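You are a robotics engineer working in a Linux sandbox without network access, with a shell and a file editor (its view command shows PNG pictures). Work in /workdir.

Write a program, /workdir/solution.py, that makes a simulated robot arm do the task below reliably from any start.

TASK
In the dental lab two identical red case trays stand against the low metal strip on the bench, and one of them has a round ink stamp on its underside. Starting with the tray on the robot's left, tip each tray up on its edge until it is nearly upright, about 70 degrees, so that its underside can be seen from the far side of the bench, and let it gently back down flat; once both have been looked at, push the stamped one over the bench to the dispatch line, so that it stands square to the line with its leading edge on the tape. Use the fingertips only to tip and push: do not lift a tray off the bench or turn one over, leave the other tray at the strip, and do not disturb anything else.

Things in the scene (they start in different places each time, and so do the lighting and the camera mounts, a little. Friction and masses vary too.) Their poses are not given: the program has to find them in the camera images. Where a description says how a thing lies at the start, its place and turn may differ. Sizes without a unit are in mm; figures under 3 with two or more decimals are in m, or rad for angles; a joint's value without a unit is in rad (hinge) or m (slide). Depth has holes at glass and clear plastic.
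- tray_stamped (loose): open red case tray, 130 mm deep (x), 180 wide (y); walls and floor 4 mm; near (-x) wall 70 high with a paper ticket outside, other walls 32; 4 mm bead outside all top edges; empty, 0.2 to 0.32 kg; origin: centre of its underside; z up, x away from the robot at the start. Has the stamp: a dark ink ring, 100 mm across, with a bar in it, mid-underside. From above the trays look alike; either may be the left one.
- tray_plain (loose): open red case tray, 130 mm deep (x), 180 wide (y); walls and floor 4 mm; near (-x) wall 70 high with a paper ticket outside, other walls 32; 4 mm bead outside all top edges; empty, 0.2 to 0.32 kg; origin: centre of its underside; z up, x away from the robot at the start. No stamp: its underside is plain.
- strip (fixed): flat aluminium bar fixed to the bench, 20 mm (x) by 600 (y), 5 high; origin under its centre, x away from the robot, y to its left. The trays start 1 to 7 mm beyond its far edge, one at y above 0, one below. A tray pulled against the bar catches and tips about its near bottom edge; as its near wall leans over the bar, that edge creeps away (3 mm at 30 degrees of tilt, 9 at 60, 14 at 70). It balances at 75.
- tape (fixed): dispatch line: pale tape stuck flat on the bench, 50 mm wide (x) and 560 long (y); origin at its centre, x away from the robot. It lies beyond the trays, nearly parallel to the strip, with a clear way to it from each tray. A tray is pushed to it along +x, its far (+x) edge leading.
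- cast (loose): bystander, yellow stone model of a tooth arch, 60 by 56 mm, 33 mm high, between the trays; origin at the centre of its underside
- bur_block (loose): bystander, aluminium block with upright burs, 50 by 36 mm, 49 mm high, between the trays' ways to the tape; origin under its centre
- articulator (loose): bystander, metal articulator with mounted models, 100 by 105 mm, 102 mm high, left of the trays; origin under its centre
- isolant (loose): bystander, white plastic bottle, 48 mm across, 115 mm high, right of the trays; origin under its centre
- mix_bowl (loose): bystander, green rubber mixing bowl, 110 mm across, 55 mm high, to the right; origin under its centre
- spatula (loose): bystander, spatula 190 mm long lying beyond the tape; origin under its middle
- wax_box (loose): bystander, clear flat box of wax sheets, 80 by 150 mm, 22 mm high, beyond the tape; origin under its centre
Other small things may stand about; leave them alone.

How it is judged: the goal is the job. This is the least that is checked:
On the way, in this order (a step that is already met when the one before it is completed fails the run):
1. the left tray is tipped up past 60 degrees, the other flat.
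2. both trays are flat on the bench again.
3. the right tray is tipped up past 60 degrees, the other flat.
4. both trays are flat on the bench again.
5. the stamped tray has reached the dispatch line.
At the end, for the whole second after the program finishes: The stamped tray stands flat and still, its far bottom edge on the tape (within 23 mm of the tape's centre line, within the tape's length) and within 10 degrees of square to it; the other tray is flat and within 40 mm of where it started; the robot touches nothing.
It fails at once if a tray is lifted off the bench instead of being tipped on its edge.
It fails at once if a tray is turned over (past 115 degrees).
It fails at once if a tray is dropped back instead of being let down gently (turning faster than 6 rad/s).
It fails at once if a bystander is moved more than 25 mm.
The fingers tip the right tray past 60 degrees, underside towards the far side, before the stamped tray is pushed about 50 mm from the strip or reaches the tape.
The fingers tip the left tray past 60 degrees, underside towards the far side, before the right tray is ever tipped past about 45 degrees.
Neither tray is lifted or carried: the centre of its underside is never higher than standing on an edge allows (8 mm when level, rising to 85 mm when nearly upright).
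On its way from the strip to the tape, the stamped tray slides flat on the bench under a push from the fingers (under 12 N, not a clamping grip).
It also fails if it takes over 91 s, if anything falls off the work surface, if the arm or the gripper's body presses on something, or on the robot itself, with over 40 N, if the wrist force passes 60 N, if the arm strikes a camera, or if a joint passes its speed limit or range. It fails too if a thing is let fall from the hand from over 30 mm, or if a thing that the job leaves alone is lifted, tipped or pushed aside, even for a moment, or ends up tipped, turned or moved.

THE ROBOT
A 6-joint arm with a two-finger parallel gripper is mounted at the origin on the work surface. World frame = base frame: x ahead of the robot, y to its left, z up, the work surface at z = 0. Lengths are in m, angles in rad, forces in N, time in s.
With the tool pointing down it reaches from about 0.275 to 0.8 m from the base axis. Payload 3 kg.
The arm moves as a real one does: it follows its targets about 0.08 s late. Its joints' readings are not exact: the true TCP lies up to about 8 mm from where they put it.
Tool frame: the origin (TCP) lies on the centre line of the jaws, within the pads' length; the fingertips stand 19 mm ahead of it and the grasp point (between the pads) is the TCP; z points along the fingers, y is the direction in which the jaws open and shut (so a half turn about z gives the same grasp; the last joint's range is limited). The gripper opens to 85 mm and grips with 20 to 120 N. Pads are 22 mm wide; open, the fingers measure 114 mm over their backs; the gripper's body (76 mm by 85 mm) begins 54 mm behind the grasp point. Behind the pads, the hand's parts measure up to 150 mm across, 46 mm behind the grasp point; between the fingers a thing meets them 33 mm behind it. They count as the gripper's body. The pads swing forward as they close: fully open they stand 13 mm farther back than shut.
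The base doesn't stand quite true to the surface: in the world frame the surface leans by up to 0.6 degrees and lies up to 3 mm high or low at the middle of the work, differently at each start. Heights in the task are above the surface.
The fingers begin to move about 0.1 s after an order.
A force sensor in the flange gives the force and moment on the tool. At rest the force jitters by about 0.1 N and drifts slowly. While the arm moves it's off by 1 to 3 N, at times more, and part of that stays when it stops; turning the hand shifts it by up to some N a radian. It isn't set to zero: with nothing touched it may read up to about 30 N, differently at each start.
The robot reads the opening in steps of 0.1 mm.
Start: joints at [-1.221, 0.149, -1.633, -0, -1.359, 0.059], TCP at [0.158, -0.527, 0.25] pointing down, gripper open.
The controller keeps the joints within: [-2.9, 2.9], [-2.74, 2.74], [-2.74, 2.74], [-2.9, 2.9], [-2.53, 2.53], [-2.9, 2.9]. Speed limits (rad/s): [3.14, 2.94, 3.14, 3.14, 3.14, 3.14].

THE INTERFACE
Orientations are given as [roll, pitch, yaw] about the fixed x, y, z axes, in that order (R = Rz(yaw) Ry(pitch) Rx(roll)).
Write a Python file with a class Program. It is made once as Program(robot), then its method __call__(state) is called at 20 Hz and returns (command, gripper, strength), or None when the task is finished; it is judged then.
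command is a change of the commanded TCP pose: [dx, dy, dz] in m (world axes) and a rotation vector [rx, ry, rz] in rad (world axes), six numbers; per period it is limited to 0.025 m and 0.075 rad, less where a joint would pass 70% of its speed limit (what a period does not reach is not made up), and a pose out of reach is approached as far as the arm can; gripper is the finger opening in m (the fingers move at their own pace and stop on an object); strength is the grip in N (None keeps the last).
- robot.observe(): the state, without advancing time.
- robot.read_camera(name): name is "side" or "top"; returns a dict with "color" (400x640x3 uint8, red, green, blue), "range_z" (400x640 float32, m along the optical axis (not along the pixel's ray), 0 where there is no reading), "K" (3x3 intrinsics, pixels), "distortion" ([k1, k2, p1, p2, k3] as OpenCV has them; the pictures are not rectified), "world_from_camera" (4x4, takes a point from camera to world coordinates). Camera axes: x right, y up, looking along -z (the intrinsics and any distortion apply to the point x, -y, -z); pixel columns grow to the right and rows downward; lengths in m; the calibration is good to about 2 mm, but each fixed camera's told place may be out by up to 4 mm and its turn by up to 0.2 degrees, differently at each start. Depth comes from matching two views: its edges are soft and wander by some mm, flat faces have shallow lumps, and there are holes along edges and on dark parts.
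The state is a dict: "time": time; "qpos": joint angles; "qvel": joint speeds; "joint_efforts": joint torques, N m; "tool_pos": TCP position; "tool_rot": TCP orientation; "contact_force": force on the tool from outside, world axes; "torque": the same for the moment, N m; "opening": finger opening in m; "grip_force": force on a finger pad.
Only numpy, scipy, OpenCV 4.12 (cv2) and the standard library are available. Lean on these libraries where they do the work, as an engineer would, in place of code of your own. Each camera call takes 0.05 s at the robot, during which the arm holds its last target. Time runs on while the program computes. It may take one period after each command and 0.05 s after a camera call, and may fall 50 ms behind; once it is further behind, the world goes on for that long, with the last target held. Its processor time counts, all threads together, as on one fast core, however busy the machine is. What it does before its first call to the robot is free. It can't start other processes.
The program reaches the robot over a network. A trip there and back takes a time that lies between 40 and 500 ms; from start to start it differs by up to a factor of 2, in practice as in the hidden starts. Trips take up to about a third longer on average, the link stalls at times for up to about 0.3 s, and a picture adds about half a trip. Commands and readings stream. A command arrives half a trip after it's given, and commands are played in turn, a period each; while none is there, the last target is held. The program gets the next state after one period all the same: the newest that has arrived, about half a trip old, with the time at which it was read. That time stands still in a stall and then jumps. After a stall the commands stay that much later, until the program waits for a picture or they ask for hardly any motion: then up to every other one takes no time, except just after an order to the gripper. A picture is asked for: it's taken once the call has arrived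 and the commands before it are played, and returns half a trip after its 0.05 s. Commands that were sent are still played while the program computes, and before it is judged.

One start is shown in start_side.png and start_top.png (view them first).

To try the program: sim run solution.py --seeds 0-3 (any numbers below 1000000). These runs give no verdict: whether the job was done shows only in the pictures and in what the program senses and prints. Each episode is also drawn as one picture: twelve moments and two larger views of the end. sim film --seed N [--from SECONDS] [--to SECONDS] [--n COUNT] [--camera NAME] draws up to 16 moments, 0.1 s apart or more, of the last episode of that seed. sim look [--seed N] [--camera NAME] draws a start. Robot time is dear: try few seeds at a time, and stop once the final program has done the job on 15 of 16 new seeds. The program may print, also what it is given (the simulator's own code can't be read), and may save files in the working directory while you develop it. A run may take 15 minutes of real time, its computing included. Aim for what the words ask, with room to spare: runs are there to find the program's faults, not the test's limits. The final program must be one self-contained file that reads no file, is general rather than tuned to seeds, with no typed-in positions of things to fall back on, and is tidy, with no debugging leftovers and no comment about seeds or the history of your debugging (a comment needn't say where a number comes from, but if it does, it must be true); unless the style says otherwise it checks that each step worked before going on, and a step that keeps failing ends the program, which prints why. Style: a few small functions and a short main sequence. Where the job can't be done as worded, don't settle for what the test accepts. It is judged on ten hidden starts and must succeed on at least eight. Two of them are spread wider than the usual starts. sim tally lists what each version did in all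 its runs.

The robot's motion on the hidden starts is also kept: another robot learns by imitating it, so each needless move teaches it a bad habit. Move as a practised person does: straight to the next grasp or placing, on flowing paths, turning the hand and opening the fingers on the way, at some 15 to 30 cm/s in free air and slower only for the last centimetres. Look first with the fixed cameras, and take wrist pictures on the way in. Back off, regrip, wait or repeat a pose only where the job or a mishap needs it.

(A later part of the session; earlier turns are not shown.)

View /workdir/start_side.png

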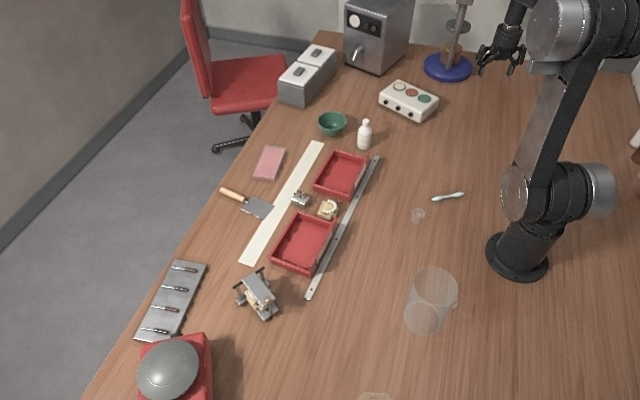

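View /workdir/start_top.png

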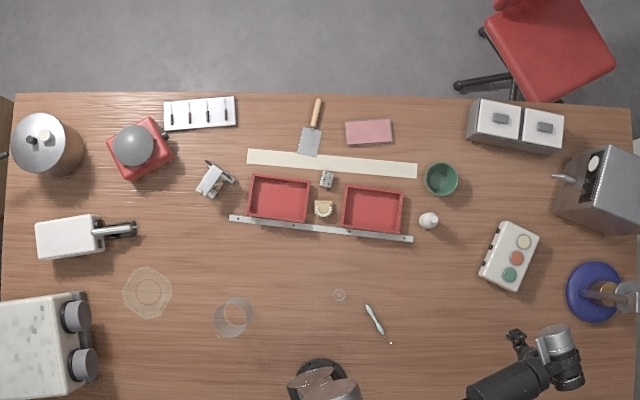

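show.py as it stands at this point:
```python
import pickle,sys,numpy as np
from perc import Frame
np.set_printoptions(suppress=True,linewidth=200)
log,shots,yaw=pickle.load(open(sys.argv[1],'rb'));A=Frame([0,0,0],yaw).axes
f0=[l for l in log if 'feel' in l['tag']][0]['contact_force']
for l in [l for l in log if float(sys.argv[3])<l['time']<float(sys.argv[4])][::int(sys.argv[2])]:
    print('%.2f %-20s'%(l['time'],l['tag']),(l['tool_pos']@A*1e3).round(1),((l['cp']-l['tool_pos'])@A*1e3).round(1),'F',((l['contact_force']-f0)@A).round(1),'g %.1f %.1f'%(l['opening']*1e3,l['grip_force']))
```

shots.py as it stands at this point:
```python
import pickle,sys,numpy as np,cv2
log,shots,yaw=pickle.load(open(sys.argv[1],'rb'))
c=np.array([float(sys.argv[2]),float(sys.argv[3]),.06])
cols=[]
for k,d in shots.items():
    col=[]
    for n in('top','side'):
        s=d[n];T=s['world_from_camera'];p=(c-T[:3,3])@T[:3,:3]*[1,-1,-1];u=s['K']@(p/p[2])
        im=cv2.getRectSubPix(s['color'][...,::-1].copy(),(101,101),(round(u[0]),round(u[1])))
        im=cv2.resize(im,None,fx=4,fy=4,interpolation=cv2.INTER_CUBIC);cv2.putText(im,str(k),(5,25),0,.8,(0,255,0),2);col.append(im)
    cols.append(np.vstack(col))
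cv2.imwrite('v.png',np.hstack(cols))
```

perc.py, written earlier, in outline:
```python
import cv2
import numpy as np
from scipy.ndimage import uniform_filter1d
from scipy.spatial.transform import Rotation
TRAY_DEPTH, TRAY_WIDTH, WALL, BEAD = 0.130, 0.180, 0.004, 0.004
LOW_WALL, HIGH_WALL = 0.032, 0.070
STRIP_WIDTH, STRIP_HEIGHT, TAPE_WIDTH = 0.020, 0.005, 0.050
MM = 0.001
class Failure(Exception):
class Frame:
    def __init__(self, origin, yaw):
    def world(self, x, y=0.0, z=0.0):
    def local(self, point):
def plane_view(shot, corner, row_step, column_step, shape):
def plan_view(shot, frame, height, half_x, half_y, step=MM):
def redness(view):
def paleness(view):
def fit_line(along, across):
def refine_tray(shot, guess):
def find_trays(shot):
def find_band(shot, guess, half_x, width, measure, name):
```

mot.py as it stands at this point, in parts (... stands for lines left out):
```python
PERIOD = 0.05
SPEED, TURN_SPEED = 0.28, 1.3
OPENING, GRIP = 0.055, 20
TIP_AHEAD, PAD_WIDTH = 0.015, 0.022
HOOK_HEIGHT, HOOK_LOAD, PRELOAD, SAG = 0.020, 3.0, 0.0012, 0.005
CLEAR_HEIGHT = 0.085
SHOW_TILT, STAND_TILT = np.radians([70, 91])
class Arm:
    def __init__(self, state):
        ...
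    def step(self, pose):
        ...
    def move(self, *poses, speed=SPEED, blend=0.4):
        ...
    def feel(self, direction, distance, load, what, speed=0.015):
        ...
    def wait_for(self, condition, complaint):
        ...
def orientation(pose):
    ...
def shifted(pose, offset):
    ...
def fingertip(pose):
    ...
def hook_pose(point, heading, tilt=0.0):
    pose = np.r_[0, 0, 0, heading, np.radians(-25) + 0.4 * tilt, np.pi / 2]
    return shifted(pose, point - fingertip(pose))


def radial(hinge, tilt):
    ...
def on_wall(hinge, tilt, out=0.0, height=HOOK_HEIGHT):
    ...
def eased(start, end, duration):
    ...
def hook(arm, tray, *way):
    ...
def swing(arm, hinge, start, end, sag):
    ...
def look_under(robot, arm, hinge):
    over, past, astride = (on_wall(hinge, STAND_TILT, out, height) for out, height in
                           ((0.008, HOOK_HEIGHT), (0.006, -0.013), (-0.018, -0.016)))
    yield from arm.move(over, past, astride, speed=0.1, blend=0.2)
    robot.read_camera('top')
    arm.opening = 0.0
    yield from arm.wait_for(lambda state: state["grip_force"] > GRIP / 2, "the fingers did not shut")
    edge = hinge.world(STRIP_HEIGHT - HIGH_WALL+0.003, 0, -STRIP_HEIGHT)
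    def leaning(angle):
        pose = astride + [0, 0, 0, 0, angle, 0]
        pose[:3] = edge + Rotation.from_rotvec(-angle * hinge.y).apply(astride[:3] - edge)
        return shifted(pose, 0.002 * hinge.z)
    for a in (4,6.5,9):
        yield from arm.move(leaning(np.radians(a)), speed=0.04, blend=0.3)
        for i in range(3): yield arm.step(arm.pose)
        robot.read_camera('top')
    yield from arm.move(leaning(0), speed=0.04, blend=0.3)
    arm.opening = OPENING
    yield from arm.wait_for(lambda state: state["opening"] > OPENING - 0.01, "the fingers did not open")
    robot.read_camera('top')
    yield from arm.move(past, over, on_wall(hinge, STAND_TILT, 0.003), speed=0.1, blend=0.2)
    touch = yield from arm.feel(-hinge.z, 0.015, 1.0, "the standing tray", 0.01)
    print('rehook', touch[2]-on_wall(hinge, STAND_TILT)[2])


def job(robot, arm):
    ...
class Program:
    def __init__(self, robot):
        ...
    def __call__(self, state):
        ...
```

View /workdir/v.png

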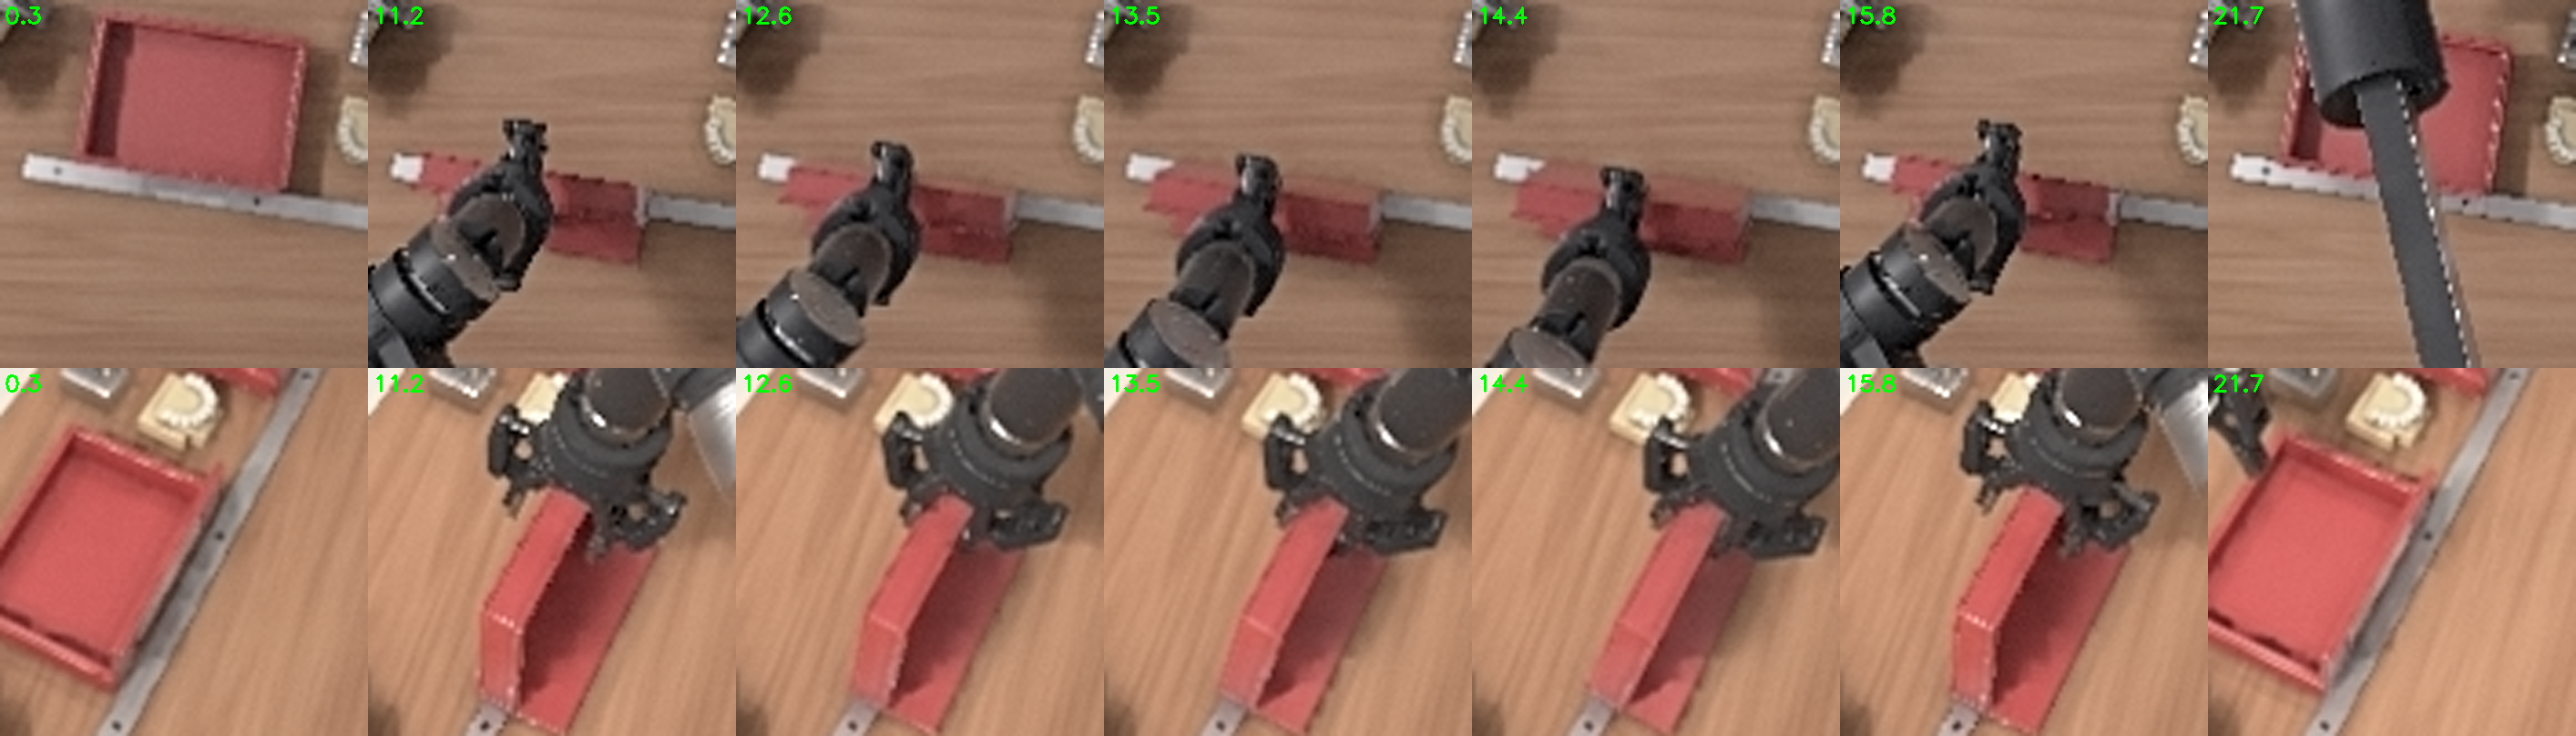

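```bash
cd /workdir; python3 - <<'E'
s=open('mot.py').read()
a=s.index("    robot.read_camera('top')\n    arm.opening = 0.0");b=s.index("    arm.opening = OPENING\n")
s=s[:a]+'''    yield from arm.wait_for(lambda state: np.linalg.norm(state["tool_pos"] - astride[:3]) < 0.002, "x")
    free = arm.state["contact_force"][2]
    print('free',free)
    arm.opening = 0.0
    yield from arm.wait_for(lambda state: state["grip_force"] > GRIP / 2, "the fingers did not shut")
    edge = hinge.world(STRIP_HEIGHT - HIGH_WALL+0.003, 0, -STRIP_HEIGHT)
    rise=0
    for a0,a1 in ((0,5),(5,8),(8,0)):
        for angle in np.radians(np.r_[eased(a0,a1,1.0),[a1]*3]):
            rise += 0.015*MM*np.clip(arm.state["contact_force"][2]-free-3,-5,3)*arm.fresh
            pose = astride + [0, 0, 0, 0, angle, 0]
            pose[:3] = edge + Rotation.from_rotvec(-angle * hinge.y).apply(astride[:3] - edge)
            yield arm.step(shifted(pose, rise * hinge.z))
        if a1: robot.read_camera('top')
        print('rise',rise)
'''+s[b:]
s=s.replace("0.055, 20","0.055, 35").replace("0.4 * tilt","0.37 * tilt").replace("    robot.read_camera('top')\n\n\nclass","\n\nclass")
open('mot.py','w').write(s)
E
(cat perc.py mot.py; echo BOTH=1; cat wrap.py) > run.py; sim run run.py --seeds 0-1; for f in 4470 4447; do python3 show.py data/r_0.$f.pkl 2 10.8 16.8|cut -c1-120; done; python3 shots.py data/r_0.4470.pkl .45 .06; cp v.png v2.png;  python3 shots.py data/r_0.4447.pkl .47 .12; python3 -c "
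import cv2,numpy as np;cv2.imwrite('v.png',np.vstack([cv2.imread('v2.png'),cv2.imread('v.png')])[:,404:])"
```

View /workdir/v.png

```text
seed 0: ran (22.52 s)
  peaks (forces smoothed over 0.04 s; joint_speed as a share of its limit): {'wrist_N': 25.58, 'joint_speed': 0.22}
  printed:
    bench 0.011405543299993385 wall [5.42088624e-02 3.75865640e-16 3.14055433e-02]
    sag 0.004147137950063085
    free -13.49426916725983
    rise -0.00016971706501859506
    rise -0.0018944736625022553
    rise -0.0018081852743679358
    rehook -0.00038435020124960584
    /workdir/data/r_0.4470.pkl
seed 1: ran (22.62 s)
  peaks (forces smoothed over 0.04 s; joint_speed as a share of its limit): {'wrist_N': 25.27, 'joint_speed': 0.24}
  printed:
    bench 0.008386380426346048 wall [ 6.12567687e-02 -5.78921796e-17  2.83863804e-02]
    sag 0.0033944061797045923
    free -3.6706280477335533
    rise 0.0003003803383929554
    rise -0.0014238707105075766
    rise -0.0015926798976378049
    rehook 0.0003321733313859654
    /workdir/data/r_0.4447.pkl
seed 0 drawn, picture: /workdir/pics/film_10_0.png
seed 1 drawn, picture: /workdir/pics/film_10_1.png
2 run
10.81 look_under.wait_for  [433.8 137.3 135.9] [-0.3  0.1 -0.6] F [ 0.2  0.2 -0.6] g 50.3 0.0
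10.91 look_under.wait_for  [433.6 137.2 135.7] [-0.1  0.2 -0.4] F [ 0.6  0.5 -0.7] g 35.5 0.0
11.01 look_under           [433.9 137.3 135.8] [-0.7  0.1 -0.3] F [ 0.  -2.4  8. ] g 30.3 33.8
11.11 look_under           [433.9 137.2 135.8] [-1.5  0.2  0.1] F [-0.4  0.8  5.8] g 30.3 33.9
11.21 look_under           [434.4 137.2 135.7] [-3.2  0.3  0.8] F [-2.3  4.4 17.8] g 30.3 33.7
11.31 look_under           [434.2 136.5 135.7] [-4.6  1.   1.5] F [-2.   5.4 13.3] g 30.3 33.4
11.41 look_under           [433.1 134.6 135.7] [-5.2  2.9  2.2] F [1.  3.8 7.6] g 30.3 33.8
11.51 look_under           [431.2 133.7 135.8] [-5.1  3.7  2.7] F [1.2 2.9 3. ] g 30.3 34.1
11.61 look_under           [428.9 133.3 136. ] [-4.4  4.2  3. ] F [2.  0.3 1.3] g 30.3 34.3
11.71 look_under           [425.9 133.9 136.7] [-2.7  3.6  2.6] F [ 0.7  0.  -3.1] g 30.3 34.6
11.81 look_under           [423.9 135.1 137.9] [-1.5  2.3  1.6] F [ 0.4  0.1 -3.9] g 30.3 34.7
11.91 look_under           [422.9 136.2 139.1] [-0.7  1.2  0.3] F [ 0.9  0.2 -3.6] g 30.3 34.7
12.01 look_under           [422.2 136.9 139.7] [-0.1  0.6 -0.5] F [ 0.6 -0.3 -4.5] g 30.3 34.7
12.11 look_under           [422.1 137.2 139.8] [ 0.   0.3 -0.8] F [ 0.7 -0.  -4. ] g 30.3 34.7
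12.49 look_under           [422.2 137.3 139.9] [-0.5  0.1 -0.8] F [ 0.5  0.2 -3.8] g 30.3 34.7
12.59 look_under           [422.2 137.3 139.8] [-1.1  0.1 -0.8] F [ 0.3  0.6 -3.8] g 30.3 34.7
12.69 look_under           [422.  137.1 139.1] [-1.7  0.4  0. ] F [ 0.4  0.1 -4. ] g 30.3 34.7
12.79 look_under           [420.9 137.1 139. ] [-1.7  0.4  0.3] F [ 0.6  0.8 -4. ] g 30.3 34.7
12.89 look_under           [420.  137.2 139.4] [-1.9  0.3  0.1] F [ 0.5 -0.  -3.8] g 30.3 34.7
12.99 look_under           [419.  137.2 139.8] [-2.   0.2 -0.2] F [ 0.8 -0.3 -3.5] g 30.3 34.7
13.09 look_under           [417.9 137.3 140. ] [-1.8  0.2 -0.3] F [ 0.8  0.6 -3.8] g 30.3 34.7
13.19 look_under           [416.9 137.3 140.2] [-1.4  0.2 -0.5] F [ 0.7  0.5 -3.6] g 30.3 34.7
13.29 look_under           [416.1 137.3 140.3] [-0.9  0.2 -0.7] F [ 0.4 -0.2 -3.9] g 30.3 34.6
13.39 look_under           [415.5 137.3 140.4] [-0.4  0.2 -0.9] F [ 0.5 -0.1 -3.3] g 30.3 34.6
13.49 look_under           [415.3 137.3 140.3] [-0.1  0.2 -1. ] F [-0.3 -0.  -2.9] g 30.3 34.6
13.88 look_under           [415.4 137.4 140.3] [ 0.2  0.1 -1.3] F [-0.   0.1 -3.4] g 30.1 34.7
13.97 look_under           [415.4 137.4 140.3] [ 1.5  0.1 -1.8] F [-0.2  0.1 -3.4] g 30.1 34.7
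14.07 look_under           [415.5 137.4 140.1] [ 3.5  0.1 -2.2] F [ 2.  -0.7  4.7] g 30.1 35.2
14.18 look_under           [417.  138.7 139.7] [ 4.6 -1.2 -2.5] F [ 1.1 -2.5  4.6] g 30.1 34.3
14.28 look_under           [419.  139.2 139.1] [ 5.4 -1.8 -2.7] F [ 1.  -1.5  2.1] g 30.1 34.7
14.38 look_under           [422.1 139.  138.1] [ 5.2 -1.5 -2.6] F [0.8 0.7 2.8] g 30.1 34.4
14.47 look_under           [425.2 138.5 136.9] [ 4.6 -1.  -2.4] F [0.8 2.1 2.9] g 30.1 34.2
14.57 look_under           [428.1 137.9 135.8] [ 3.7 -0.5 -2. ] F [0.6 2.5 3.6] g 30.1 34.3
14.68 look_under           [431.  138.  135.6] [ 2.  -0.5 -2.2] F [-3.1  4.2 13.9] g 30.1 34.1
14.78 look_under           [433.4 137.9 135.7] [ 0.1 -0.5 -2.3] F [-4.6  2.7 20.9] g 30.1 33.5
14.88 look_under           [434.9 138.  135.7] [-1.4 -0.5 -2.3] F [-5.1  1.9 23.4] g 30.1 33.1
14.97 look_under.wait_for  [435.3 138.  135.7] [-1.9 -0.5 -2.2] F [-5.2  2.4 23.4] g 30.1 32.9
15.07 look_under.wait_for  [435.3 137.9 135.7] [-1.8 -0.5 -2.2] F [-5.3  2.5 23.7] g 30.1 33.0
15.18 look_under.wait_for  [435.2 137.9 135.5] [-1.7 -0.4 -2. ] F [1.  1.1 0.6] g 34.9 0.0
15.28 look_under.move      [435.1 137.8 135.2] [-1.7 -0.3 -0.7] F [ 0.3  0.1 -0.9] g 49.6 0.0
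15.66 look_under.move      [433.9 137.3 134. ] [-1.2  0.2  5.4] F [ 1.   0.4 -1.8] g 55.0 0.0
15.76 look_under.move      [433.5 137.1 133.8] [-2.   0.4 14.6] F [ 1.3  1.  -1.7] g 55.0 0.0
15.86 look_under.move      [430.8 135.8 136.7] [-2.8  1.7 19.1] F [ 0.4  0.8 -2. ] g 55.0 0.0
15.96 look_under.move      [427.4 134.5 144.4] [-6.5  3.  15. ] F [ 0.2  0.6 -2.1] g 55.0 0.0
16.06 look_under.move      [426.  133.9 154.6] [-15.    3.5   5.4] F [ 0.9 -0.2 -1.7] g 55.0 0.0
16.16 look_under.move      [423.  136.1 163.1] [-20.5   1.4  -3.9] F [ 1.2  0.4 -0.8] g 55.0 0.0
16.26 look_under.move      [412.  137.  163.1] [-14.1   0.5  -5.7] F [ 0.4  0.  -1.4] g 55.0 0.0
16.36 look_under.move      [401.8 137.5 160.6] [-4.7 -0.  -4.9] F [ 0.3 -0.2 -1.4] g 55.0 0.0
16.46 look_under.feel      [396.6 137.8 158.2] [ 0.5 -0.4 -3.5] F [ 0.3  0.  -0.8] g 55.0 0.0
16.56 look_under.feel      [395.5 137.5 157. ] [ 1.6  0.  -3.4] F [ 0.3  0.2 -1.3] g 55.0 0.0
16.66 look_under.feel      [396.8 137.6 157.2] [ 0.3 -0.2 -4.5] F [ 0.   0.5 -1.1] g 55.0 0.0
16.76 look_under.feel      [397.4 137.8 156.6] [-0.3 -0.3 -4.5] F [-0.2  0.7 -1.3] g 55.0 0.0
10.81 look_under.wait_for  [478.9  44.5 134.2] [-0.8  0.  -1.1] F [-1.2 -0.6  0.1] g 55.0 0.0
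10.91 look_under.wait_for  [478.5  44.4 133.8] [-0.4  0.1 -0.7] F [-0.5 -0.4  0.3] g 55.0 0.0
11.01 look_under.wait_for  [478.2  44.3 133.5] [-0.1  0.2 -0.5] F [-0.9 -0.5 -0.1] g 43.1 0.0
11.11 look_under           [478.3  44.3 133.5] [-0.3  0.2 -0.4] F [-1.5 -1.   8.9] g 30.4 33.8
11.21 look_under           [478.6  44.3 133.5] [-1.1  0.2 -0.1] F [-1.3 -2.7  7.5] g 30.3 33.9
11.31 look_under           [478.7  44.3 133.5] [-2.2  0.3  0.4] F [-1.8  1.4 10.4] g 30.3 34.2
11.41 look_under           [479.   44.2 133.4] [-3.9  0.3  1.1] F [-2.7  5.  17.9] g 30.3 33.3
11.51 look_under           [477.8  43.7 133.4] [-4.4  0.8  1.8] F [-0.6  4.9 13.1] g 30.3 33.4
11.61 look_under           [476.1  42.6 133.5] [-4.5  2.   2.4] F [-0.8  4.1  8.9] g 30.3 33.8
11.71 look_under           [474.1  41.3 133.7] [-4.2  3.3  2.9] F [1.3 1.5 4.4] g 30.3 34.1
11.81 look_under           [472.1  40.2 134.2] [-3.7  4.3  2.9] F [0.6 2.3 4.6] g 30.3 34.1
11.91 look_under           [470.3  40.1 134.9] [-2.9  4.4  2.6] F [0.7 1.3 3.8] g 30.3 34.2
12.01 look_under           [468.1  40.6 135.6] [-1.3  3.9  2. ] F [ 0.1 -1.8 -1.3] g 30.3 34.7
12.11 look_under           [466.2  42.  136.1] [0.6 2.6 1.4] F [-1.4 -0.8 -3.3] g 30.3 34.7
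12.21 look_under           [466.1  43.1 137. ] [0.7 1.4 0.4] F [-1.2 -0.3 -2.7] g 30.3 34.7
12.59 look_under           [466.4  44.2 137.4] [ 0.2  0.3 -0.1] F [-1.4 -0.3 -2.4] g 30.3 34.7
12.69 look_under           [466.5  44.3 137.4] [-0.4  0.2 -0.2] F [-1.7 -0.5 -2.1] g 30.3 34.7
12.79 look_under           [466.9  44.5 137.9] [-1.6  0.  -0.6] F [-1.9 -0.4 -2.6] g 30.3 34.7
12.89 look_under           [466.5  44.3 138.1] [-2.1  0.3 -0.6] F [-1.  -0.8 -3.1] g 30.3 34.7
12.99 look_under           [465.3  44.3 137.9] [-2.   0.2 -0.3] F [-0.9 -1.1 -2.8] g 30.3 34.7
13.09 look_under           [464.2  44.3 138. ] [-2.   0.3 -0.3] F [-0.9 -0.  -3.1] g 30.3 34.7
13.19 look_under           [463.1  44.3 138.2] [-1.9  0.2 -0.4] F [-1.7 -0.5 -3. ] g 30.3 34.7
13.29 look_under           [462.   44.3 138.4] [-1.6  0.2 -0.5] F [-1.  -0.1 -2.7] g 30.3 34.7
13.39 look_under           [461.1  44.3 138.5] [-1.1  0.2 -0.6] F [-1.2 -0.3 -2.9] g 30.3 34.7
13.49 look_under           [460.3  44.3 138.6] [-0.5  0.2 -0.8] F [-1.2 -0.3 -2.7] g 30.3 34.7
13.59 look_under           [459.9  44.3 138.6] [-0.1  0.2 -0.9] F [-0.9 -0.8 -2.6] g 30.3 34.7
13.69 look_under           [459.9  44.3 138.5] [ 0.1  0.2 -1. ] F [-1.  -0.6 -2.5] g 30.3 34.6
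14.07 look_under           [460.   44.3 138.5] [ 0.8  0.2 -1.5] F [-0.9 -0.  -2.9] g 30.3 34.7
14.18 look_under           [460.   44.3 138.5] [ 2.5  0.2 -2.1] F [-1.  -0.3 -3.1] g 30.3 34.7
14.28 look_under           [460.9  44.5 138.1] [ 4.   0.  -2.3] F [-1.8 -0.9  1. ] g 30.1 34.4
14.38 look_under           [462.6  45.1 137.7] [ 5.  -0.6 -2.7] F [-1.3 -2.5  1.7] g 30.1 34.9
14.47 look_under           [465.2  46.4 136.7] [ 5.3 -1.9 -2.8] F [-1.6 -1.5  1.4] g 30.1 34.5
14.57 look_under           [468.4  46.1 135.6] [ 4.8 -1.6 -2.7] F [-1.2  0.9  2.4] g 30.1 34.2
14.68 look_under           [471.4  45.7 134.5] [ 4.1 -1.2 -2.4] F [-0.5  1.5  3. ] g 30.1 34.2
14.78 look_under           [474.2  45.2 133.6] [ 3.  -0.7 -2. ] F [-2.5  4.  10.5] g 30.1 34.6
14.88 look_under           [476.8  45.2 133.4] [ 1.2 -0.7 -2.1] F [-5.2  4.3 16.8] g 30.1 34.1
14.97 look_under           [478.8  45.2 133.5] [-0.6 -0.6 -2.1] F [-5.9  3.8 20.4] g 30.1 33.5
15.07 look_under           [479.7  45.1 133.5] [-1.6 -0.6 -2.1] F [-6.1  3.9 21.5] g 30.1 33.2
15.18 look_under.wait_for  [479.8  45.1 133.5] [-1.7 -0.6 -2.1] F [-6.4  3.6 21.3] g 30.1 33.3
15.28 look_under.wait_for  [479.8  45.1 133.5] [-1.6 -0.6 -2.1] F [-6.6  4.  21.2] g 30.1 33.3
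15.38 look_under.wait_for  [479.6  44.8 133.1] [-1.5 -0.3 -1.7] F [-0.7 -1.1  0.9] g 42.2 0.0
15.76 look_under.move      [479.4  44.4 132.8] [-1.7  0.1  1.6] F [-1.2 -0.3 -0.4] g 55.0 0.0
15.86 look_under.move      [478.5  44.3 132. ] [-1.7  0.2  9.3] F [-1.9 -0.4 -0.4] g 55.0 0.0
15.96 look_under.move      [477.3  44.  132.8] [-2.6  0.5 17.7] F [-1.3 -0.4 -0.3] g 55.0 0.0
16.06 look_under.move      [473.6  43.2 138.3] [-4.3  1.3 17.6] F [-1.3 -1.4 -1.5] g 55.0 0.0
16.16 look_under.move      [470.7  42.6 147.5] [-10.2   1.9  10.1] F [-1.4  0.3 -0.6] g 55.0 0.0
16.26 look_under.move      [469.7  42.4 158.1] [-19.    2.1  -0.3] F [-0.3  0.2  0.3] g 55.0 0.0
16.36 look_under.move      [462.1  41.8 161.2] [-17.8   2.7  -5.2] F [-0.9 -0.3  0.2] g 55.0 0.0
16.46 look_under.move      [450.5  42.2 159.3] [-8.7  2.3 -5.1] F [-1.4 -0.4 -0.5] g 55.0 0.0
16.56 look_under.feel      [443.2  43.1 157.1] [-1.4  1.4 -4.2] F [-1.4 -0.6 -0.9] g 55.0 0.0
16.66 look_under.feel      [440.2  43.7 155.1] [ 1.5  0.8 -3.2] F [-1.5 -0.4 -0.2] g 55.0 0.0
16.76 look_under.feel      [441.1  44.2 155.1] [ 0.7  0.3 -4.2] F [-1.2 -0.6  0. ] g 55.0 0.0
```

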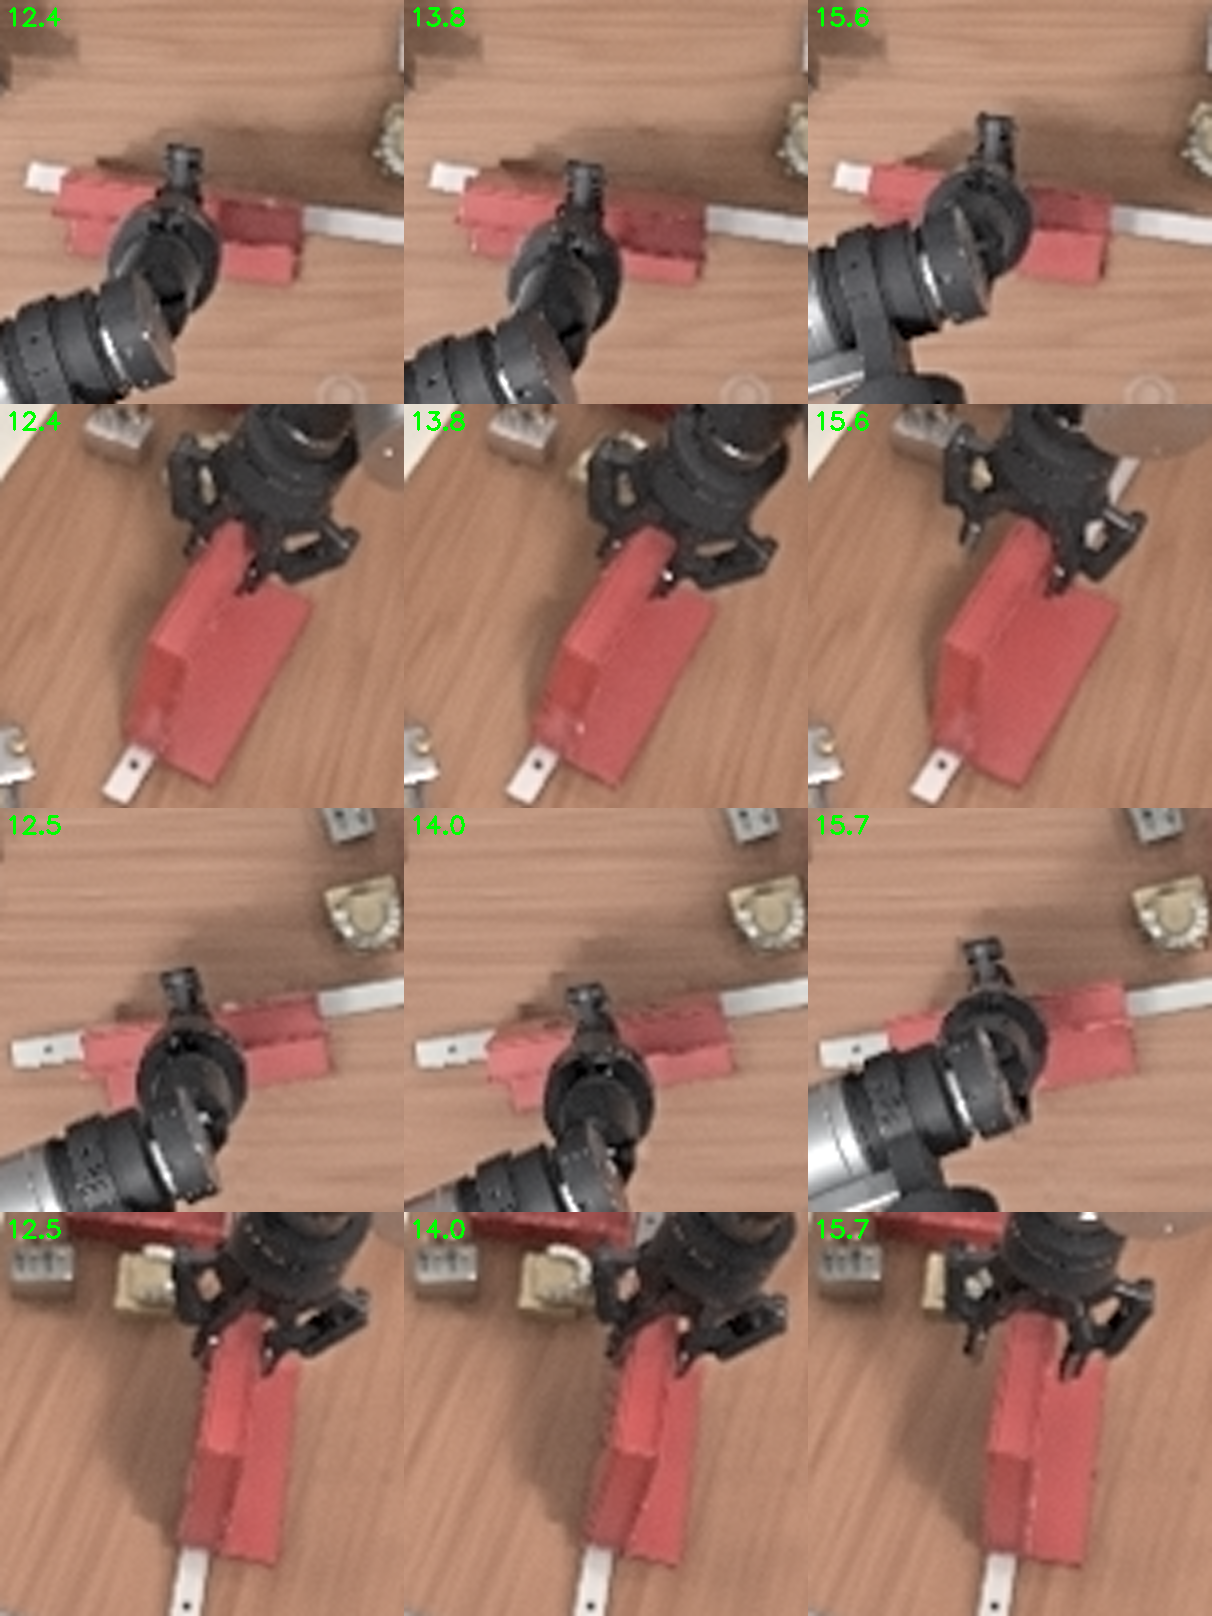

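```bash
cd /workdir; cat > und.py <<'E'
import pickle,glob,sys
from perc import *
rows=[]
for f in sys.argv[1:]:
    log,shots,yaw=pickle.load(open(f,'rb'));L=list(shots.values())
    trays,strip,tape=survey(L[0]['top']);y=strip.local(trays[0].origin)[1]
    F=Frame(strip.world(0,y),strip.yaw);r=[]
    for d in L[-3:-1]:
        v,xs,ys=plan_view(d['top'],F,.078,.04,.11,.00025);r.append(np.clip((v[::-1,::-1,::-1]-30)*1.5,0,255).astype(np.uint8))
    rows.append(np.hstack(r))
cv2.imwrite('v.png',np.vstack(rows))
E
sed -i 's/HIGH_WALL+0.003, 0/HIGH_WALL+0.018, 0/; s/((0,5),(5,8),(8,0))/((0,7),(7,10),(10,0))/; s/rise += 0.015/rise += 0.0/' mot.py
(cat perc.py mot.py; echo BOTH=1; cat wrap.py) > run.py; sim run run.py --seeds 3-4;for f in 4390 4416; do python3 show.py data/r_0.$f.pkl 2 10.8 16|cut -c1-120; done; python3 und.py data/r_0.{4386,4470,4447,4390,4416}.pkl
```

View /workdir/v.png

```text
seed 3: ran (22.9 s)
  peaks (forces smoothed over 0.04 s; joint_speed as a share of its limit): {'wrist_N': 22.41, 'joint_speed': 0.23}
  printed:
    bench 0.0070152248172259575 wall [6.28680826e-02 2.45100881e-16 2.70152248e-02]
    sag 0.0061835719264586135
    free 0.44993788212571667
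    rise 0.0
    rise 0.0
    rise 0.0
    rehook -9.749456511001786e-05
    /workdir/data/r_0.4390.pkl
seed 4: ran (23.49 s)
  peaks (forces smoothed over 0.04 s; joint_speed as a share of its limit): {'wrist_N': 20.54, 'joint_speed': 0.23}
  printed:
    bench 0.011404282833661739 wall [6.43713682e-02 5.59023297e-16 3.14042828e-02]
    sag 0.002974254842853256
    free -2.0643280253836545
    rise 0.0
    rise 0.0
    rise 0.0
    rehook -0.0002957421309972563
    /workdir/data/r_0.4416.pkl
seed 3 drawn, picture: /workdir/pics/film_12_3.png
seed 4 drawn, picture: /workdir/pics/film_12_4.png
2 run
10.81 look_under.wait_for  [441.7 194.7 133.3] [-2.4 -1.3 -4.4] F [-0.6  0.5 -0.4] g 55.0 0.0
10.91 look_under.wait_for  [440.7 194.1 130.7] [-1.4 -0.7 -1.9] F [-0.6  0.1  0.1] g 55.0 0.0
11.01 look_under.wait_for  [440.  193.7 129.9] [-0.7 -0.3 -1.1] F [-0.1  0.6 -0.4] g 55.0 0.0
11.11 look_under.wait_for  [439.6 193.5 129.6] [-0.3 -0.1 -0.7] F [-0.4  0.2 -0.3] g 55.0 0.0
11.21 look_under.wait_for  [439.4 193.3 129.3] [-0.1  0.1 -0.4] F [-0.   0.3 -0.4] g 44.3 0.0
11.31 look_under           [439.5 193.3 129.3] [-0.2  0.1 -0.4] F [0.8 0.4 4.1] g 30.6 34.6
11.41 look_under           [439.6 193.4 129.3] [-1.1  0.  -0.2] F [-0.6 -3.   9.8] g 30.4 33.6
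11.51 look_under           [439.8 193.3 129.3] [-2.7  0.1  0.2] F [-1.8  0.9 12.2] g 30.4 33.8
11.61 look_under           [440.6 192.9 129.2] [-5.5  0.5  0.8] F [-3.4  5.7 19.2] g 30.4 32.8
11.71 look_under           [439.9 191.2 129.2] [-7.2  2.2  1.4] F [-1.3  5.6 15.7] g 30.4 33.1
11.81 look_under           [437.9 190.5 129.4] [-7.7  2.9  1.8] F [-1.1  4.8 11.8] g 30.4 33.5
11.91 look_under           [435.8 190.2 129.9] [-7.9  3.2  1.7] F [ 3.5  3.9 10.9] g 30.4 33.6
12.01 look_under           [433.4 190.2 130.7] [-7.6  3.2  1.3] F [ 2.8  3.4 12. ] g 30.4 33.5
12.11 look_under           [431.1 190.2 131.4] [-6.8  3.2  0.8] F [ 2.9  3.  13.7] g 30.3 33.4
12.21 look_under           [429.2 190.3 132. ] [-5.6  3.2  0.4] F [ 2.   2.7 14.4] g 30.3 33.4
12.31 look_under           [427.7 190.3 132.4] [-4.3  3.1 -0.1] F [ 2.4  2.1 14.2] g 30.3 33.4
12.41 look_under           [427.  190.3 132.7] [-3.5  3.1 -0.3] F [ 2.3  1.4 14.2] g 30.3 33.4
12.80 look_under           [426.9 190.3 132.7] [-3.5  3.1 -0.3] F [ 2.3  1.7 13.7] g 30.3 33.4
12.90 look_under           [426.9 190.3 132.7] [-4.   3.1 -0.2] F [ 2.2  1.8 13.7] g 30.3 33.4
13.00 look_under           [426.9 190.3 132.7] [-4.9  3.1 -0.1] F [ 2.   2.2 13.8] g 30.3 33.3
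13.10 look_under           [426.5 190.3 132.7] [-5.4  3.1 -0. ] F [ 2.   1.9 15.4] g 30.3 33.2
13.20 look_under           [425.8 190.3 133. ] [-5.7  3.1 -0.1] F [ 2.1  1.7 16. ] g 30.3 33.2
13.30 look_under           [424.8 190.3 133.2] [-5.9  3.1 -0.2] F [ 1.9  1.3 16.3] g 30.3 33.2
13.40 look_under           [423.8 190.3 133.4] [-5.8  3.1 -0.3] F [ 2.1  1.1 17.3] g 30.3 33.1
13.50 look_under           [422.8 190.4 133.7] [-5.6  3.  -0.5] F [ 2.4  1.3 17.6] g 30.3 33.1
13.60 look_under           [421.8 190.4 133.9] [-5.1  3.  -0.7] F [ 2.1  0.6 17.3] g 30.3 33.0
13.70 look_under           [421.1 190.4 134.1] [-4.5  3.  -0.8] F [ 3.7  1.1 13.2] g 30.3 33.8
13.80 look_under           [420.7 190.4 134. ] [-4.2  3.  -0.7] F [ 3.4  0.4 15. ] g 30.3 33.4
13.90 look_under           [420.5 190.4 134.1] [-3.8  3.  -0.8] F [ 3.6  0.6 14.6] g 30.3 33.5
14.29 look_under           [420.5 190.4 134.1] [-2.7  3.  -0.9] F [ 4.   0.6 14.5] g 30.3 33.5
14.39 look_under           [420.5 190.4 134.1] [-0.6  3.  -1.2] F [ 3.6  0.6 14.6] g 30.3 33.5
14.49 look_under           [420.6 191.  134. ] [ 2.2  2.4 -1.5] F [ 2.8 -1.8 12.3] g 30.3 33.6
14.59 look_under           [421.6 191.8 133.6] [ 4.7  1.6 -1.7] F [ 2.1 -2.   8.5] g 30.3 34.0
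14.69 look_under           [424.1 192.  132.8] [ 5.7  1.4 -1.6] F [ 1.8 -0.8  5.9] g 30.3 34.0
14.79 look_under           [427.3 192.  131.8] [ 5.9  1.4 -1.4] F [ 1.3 -0.   3.6] g 30.3 34.2
14.89 look_under           [430.4 191.9 130.6] [ 5.6  1.6 -0.8] F [0.4 0.8 2. ] g 30.3 34.3
14.99 look_under           [432.7 191.7 129.3] [ 5.4  1.7 -0.1] F [-0.8  0.1 -3. ] g 30.3 34.6
15.09 look_under           [435.8 192.  129. ] [ 3.4  1.4 -0.1] F [-2.1 -1.9  3. ] g 30.3 34.8
15.19 look_under           [438.4 192.4 129.2] [ 1.   1.  -0.3] F [-1.9 -1.5  6.4] g 30.3 34.4
15.29 look_under           [439.8 192.5 129.2] [-0.4  0.9 -0.4] F [-3.1 -2.   9.5] g 30.3 34.0
15.39 look_under.wait_for  [439.9 192.5 129.2] [-0.6  0.9 -0.4] F [-3.1 -1.7  9.4] g 30.3 34.0
15.49 look_under.wait_for  [439.9 192.5 129.2] [-0.6  0.9 -0.4] F [-3.4 -2.   9. ] g 30.3 34.0
15.59 look_under.wait_for  [439.9 192.5 129.2] [-0.6  0.9 -0.3] F [-1.  -0.2 -0.3] g 41.0 0.0
15.98 look_under.move      [439.6 192.9 129. ] [-0.7  0.5  2.8] F [-0.2 -0.1 -0.3] g 55.0 0.0
10.81 look_under.wait_for  [404.9 326.  142.2] [-1.6 -2.  -5.8] F [-0.3 -0.4  1.8] g 55.0 0.0
10.91 look_under.wait_for  [404.7 325.1 138.7] [-1.4 -1.1 -2.3] F [-0.9  0.3  2.1] g 55.0 0.0
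11.01 look_under.wait_for  [404.  324.4 137.7] [-0.7 -0.4 -1.2] F [-0.7  0.4  2.2] g 55.0 0.0
11.11 look_under.wait_for  [403.7 324.2 137.3] [-0.5 -0.2 -0.8] F [-0.5  0.   2. ] g 55.0 0.0
11.21 look_under.wait_for  [403.6 324.  137. ] [-0.3 -0.  -0.5] F [-0.5  0.2  2.1] g 49.1 0.0
11.31 look_under.wait_for  [403.4 323.8 136.8] [-0.1  0.1 -0.3] F [-0.3  0.3  1.9] g 34.3 0.0
11.41 look_under           [403.8 323.8 137. ] [-0.9  0.1 -0.4] F [-0.9  0.4  9. ] g 30.3 34.0
11.51 look_under           [403.8 323.8 137. ] [-2.   0.1 -0.1] F [-0.7  0.3  9.1] g 30.3 34.0
11.61 look_under           [404.1 323.8 136.9] [-4.   0.2  0.4] F [-2.3  2.7 16.5] g 30.3 33.9
11.71 look_under           [405.4 323.3 136.9] [-7.5  0.7  1. ] F [-3.3  6.2 20.8] g 30.1 32.9
11.81 look_under           [404.5 322.1 136.8] [-9.1  1.8  1.7] F [-2.5  5.9 17.8] g 30.1 33.4
11.91 look_under           [402.5 321.6 136.9] [-9.6  2.4  2.1] F [-1.3  4.9 14.2] g 30.1 33.5
12.01 look_under           [400.3 321.3 137.2] [-9.5  2.7  2.2] F [ 2.8  4.4 12.7] g 30.1 33.7
12.11 look_under           [398.1 321.3 138. ] [-9.1  2.7  1.7] F [ 2.7  4.2 13.5] g 30.1 33.6
12.21 look_under           [395.8 321.3 138.8] [-8.   2.7  1.1] F [ 2.   3.8 15. ] g 30.1 33.5
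12.31 look_under           [394.  321.3 139.4] [-6.6  2.6  0.6] F [ 2.4  2.8 16.1] g 30.1 33.4
12.41 look_under           [392.7 321.4 139.8] [-5.3  2.6  0.1] F [ 2.2  2.8 17. ] g 30.1 33.4
12.51 look_under           [392.  321.4 140. ] [-4.7  2.6 -0. ] F [ 2.6  2.4 16.6] g 30.1 33.4
13.02 look_under           [392.  321.4 140.1] [-4.9  2.6 -0. ] F [ 2.1  2.7 16.4] g 30.1 33.4
13.12 look_under           [392.  321.4 140. ] [-5.6  2.6  0.1] F [ 2.3  2.3 16.6] g 30.1 33.4
13.22 look_under           [392.  321.4 140. ] [-6.5  2.6  0.2] F [ 2.2  2.5 17.2] g 30.1 33.3
13.32 look_under           [391.5 321.4 140.2] [-7.   2.6  0.2] F [ 2.2  2.8 18.8] g 30.1 33.3
13.42 look_under           [390.7 321.4 140.4] [-7.3  2.6  0.2] F [ 2.   2.5 18.8] g 30.1 33.2
13.52 look_under           [389.8 321.4 140.7] [-7.4  2.6  0. ] F [ 2.3  1.4 19.6] g 30.1 33.2
13.62 look_under           [388.8 321.4 140.9] [-7.2  2.5 -0.2] F [ 2.   1.5 20.4] g 30.1 33.1
13.72 look_under           [387.8 321.5 141.2] [-6.9  2.5 -0.4] F [ 1.9  1.1 21.2] g 30.1 33.0
13.82 look_under           [386.9 321.5 141.4] [-6.3  2.5 -0.6] F [ 2.4  0.4 21.4] g 30.1 33.0
13.92 look_under           [386.2 321.5 141.6] [-5.7  2.5 -0.7] F [ 2.2  0.4 22.3] g 30.1 33.0
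14.02 look_under           [385.7 321.5 141.7] [-5.2  2.5 -0.9] F [ 2.2  0.2 22.8] g 30.1 33.0
14.53 look_under           [385.6 321.5 141.8] [-4.5  2.5 -0.9] F [ 2.4  0.2 22.8] g 30.1 33.0
14.63 look_under           [385.6 321.5 141.8] [-2.9  2.5 -1.1] F [ 2.2  0.2 22.7] g 30.1 33.0
14.73 look_under           [385.6 321.5 141.8] [-0.3  2.5 -1.5] F [ 2.2  0.4 22.2] g 30.1 33.1
14.83 look_under           [385.4 322.1 141.8] [ 3.   1.8 -2. ] F [ 2.  -4.4 20. ] g 30.1 34.0
14.93 look_under           [386.6 322.4 141.6] [ 5.4  1.6 -2.4] F [ 2.3 -3.7 14.7] g 30.1 35.3
15.03 look_under           [389.3 322.4 140.8] [ 6.2  1.5 -2.4] F [ 2.2 -2.8 12.3] g 30.1 35.5
15.13 look_under           [392.7 322.4 139.8] [ 6.   1.6 -2.1] F [ 2.5 -1.2  9.3] g 30.1 35.7
15.23 look_under           [396.1 322.3 138.7] [ 5.1  1.6 -1.7] F [ 2.1 -0.6  7.5] g 30.1 35.9
15.33 look_under           [399.2 322.3 137.6] [ 3.5  1.7 -1. ] F [1.6 0.2 4.7] g 30.1 35.8
15.43 look_under           [401.5 322.3 136.9] [ 1.8  1.6 -0.5] F [ 0.5 -1.5  9.2] g 30.1 36.7
15.53 look_under           [403.7 322.3 136.8] [-0.4  1.6 -0.4] F [-1.3 -2.5 14.8] g 30.1 36.5
15.63 look_under.wait_for  [404.7 322.3 136.8] [-1.4  1.6 -0.4] F [-1.9 -2.5 16.6] g 30.1 36.3
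15.73 look_under.wait_for  [404.8 322.3 136.8] [-1.5  1.6 -0.4] F [-1.9 -2.4 16.3] g 30.1 36.3
15.83 look_under.wait_for  [404.8 322.3 136.9] [-1.5  1.6 -0.4] F [-2.1 -2.4 16.6] g 30.1 36.3
15.93 look_under.wait_for  [404.3 322.6 136.4] [-1.   1.4  0.1] F [-0.7  0.4  2.3] g 43.4 0.0
```

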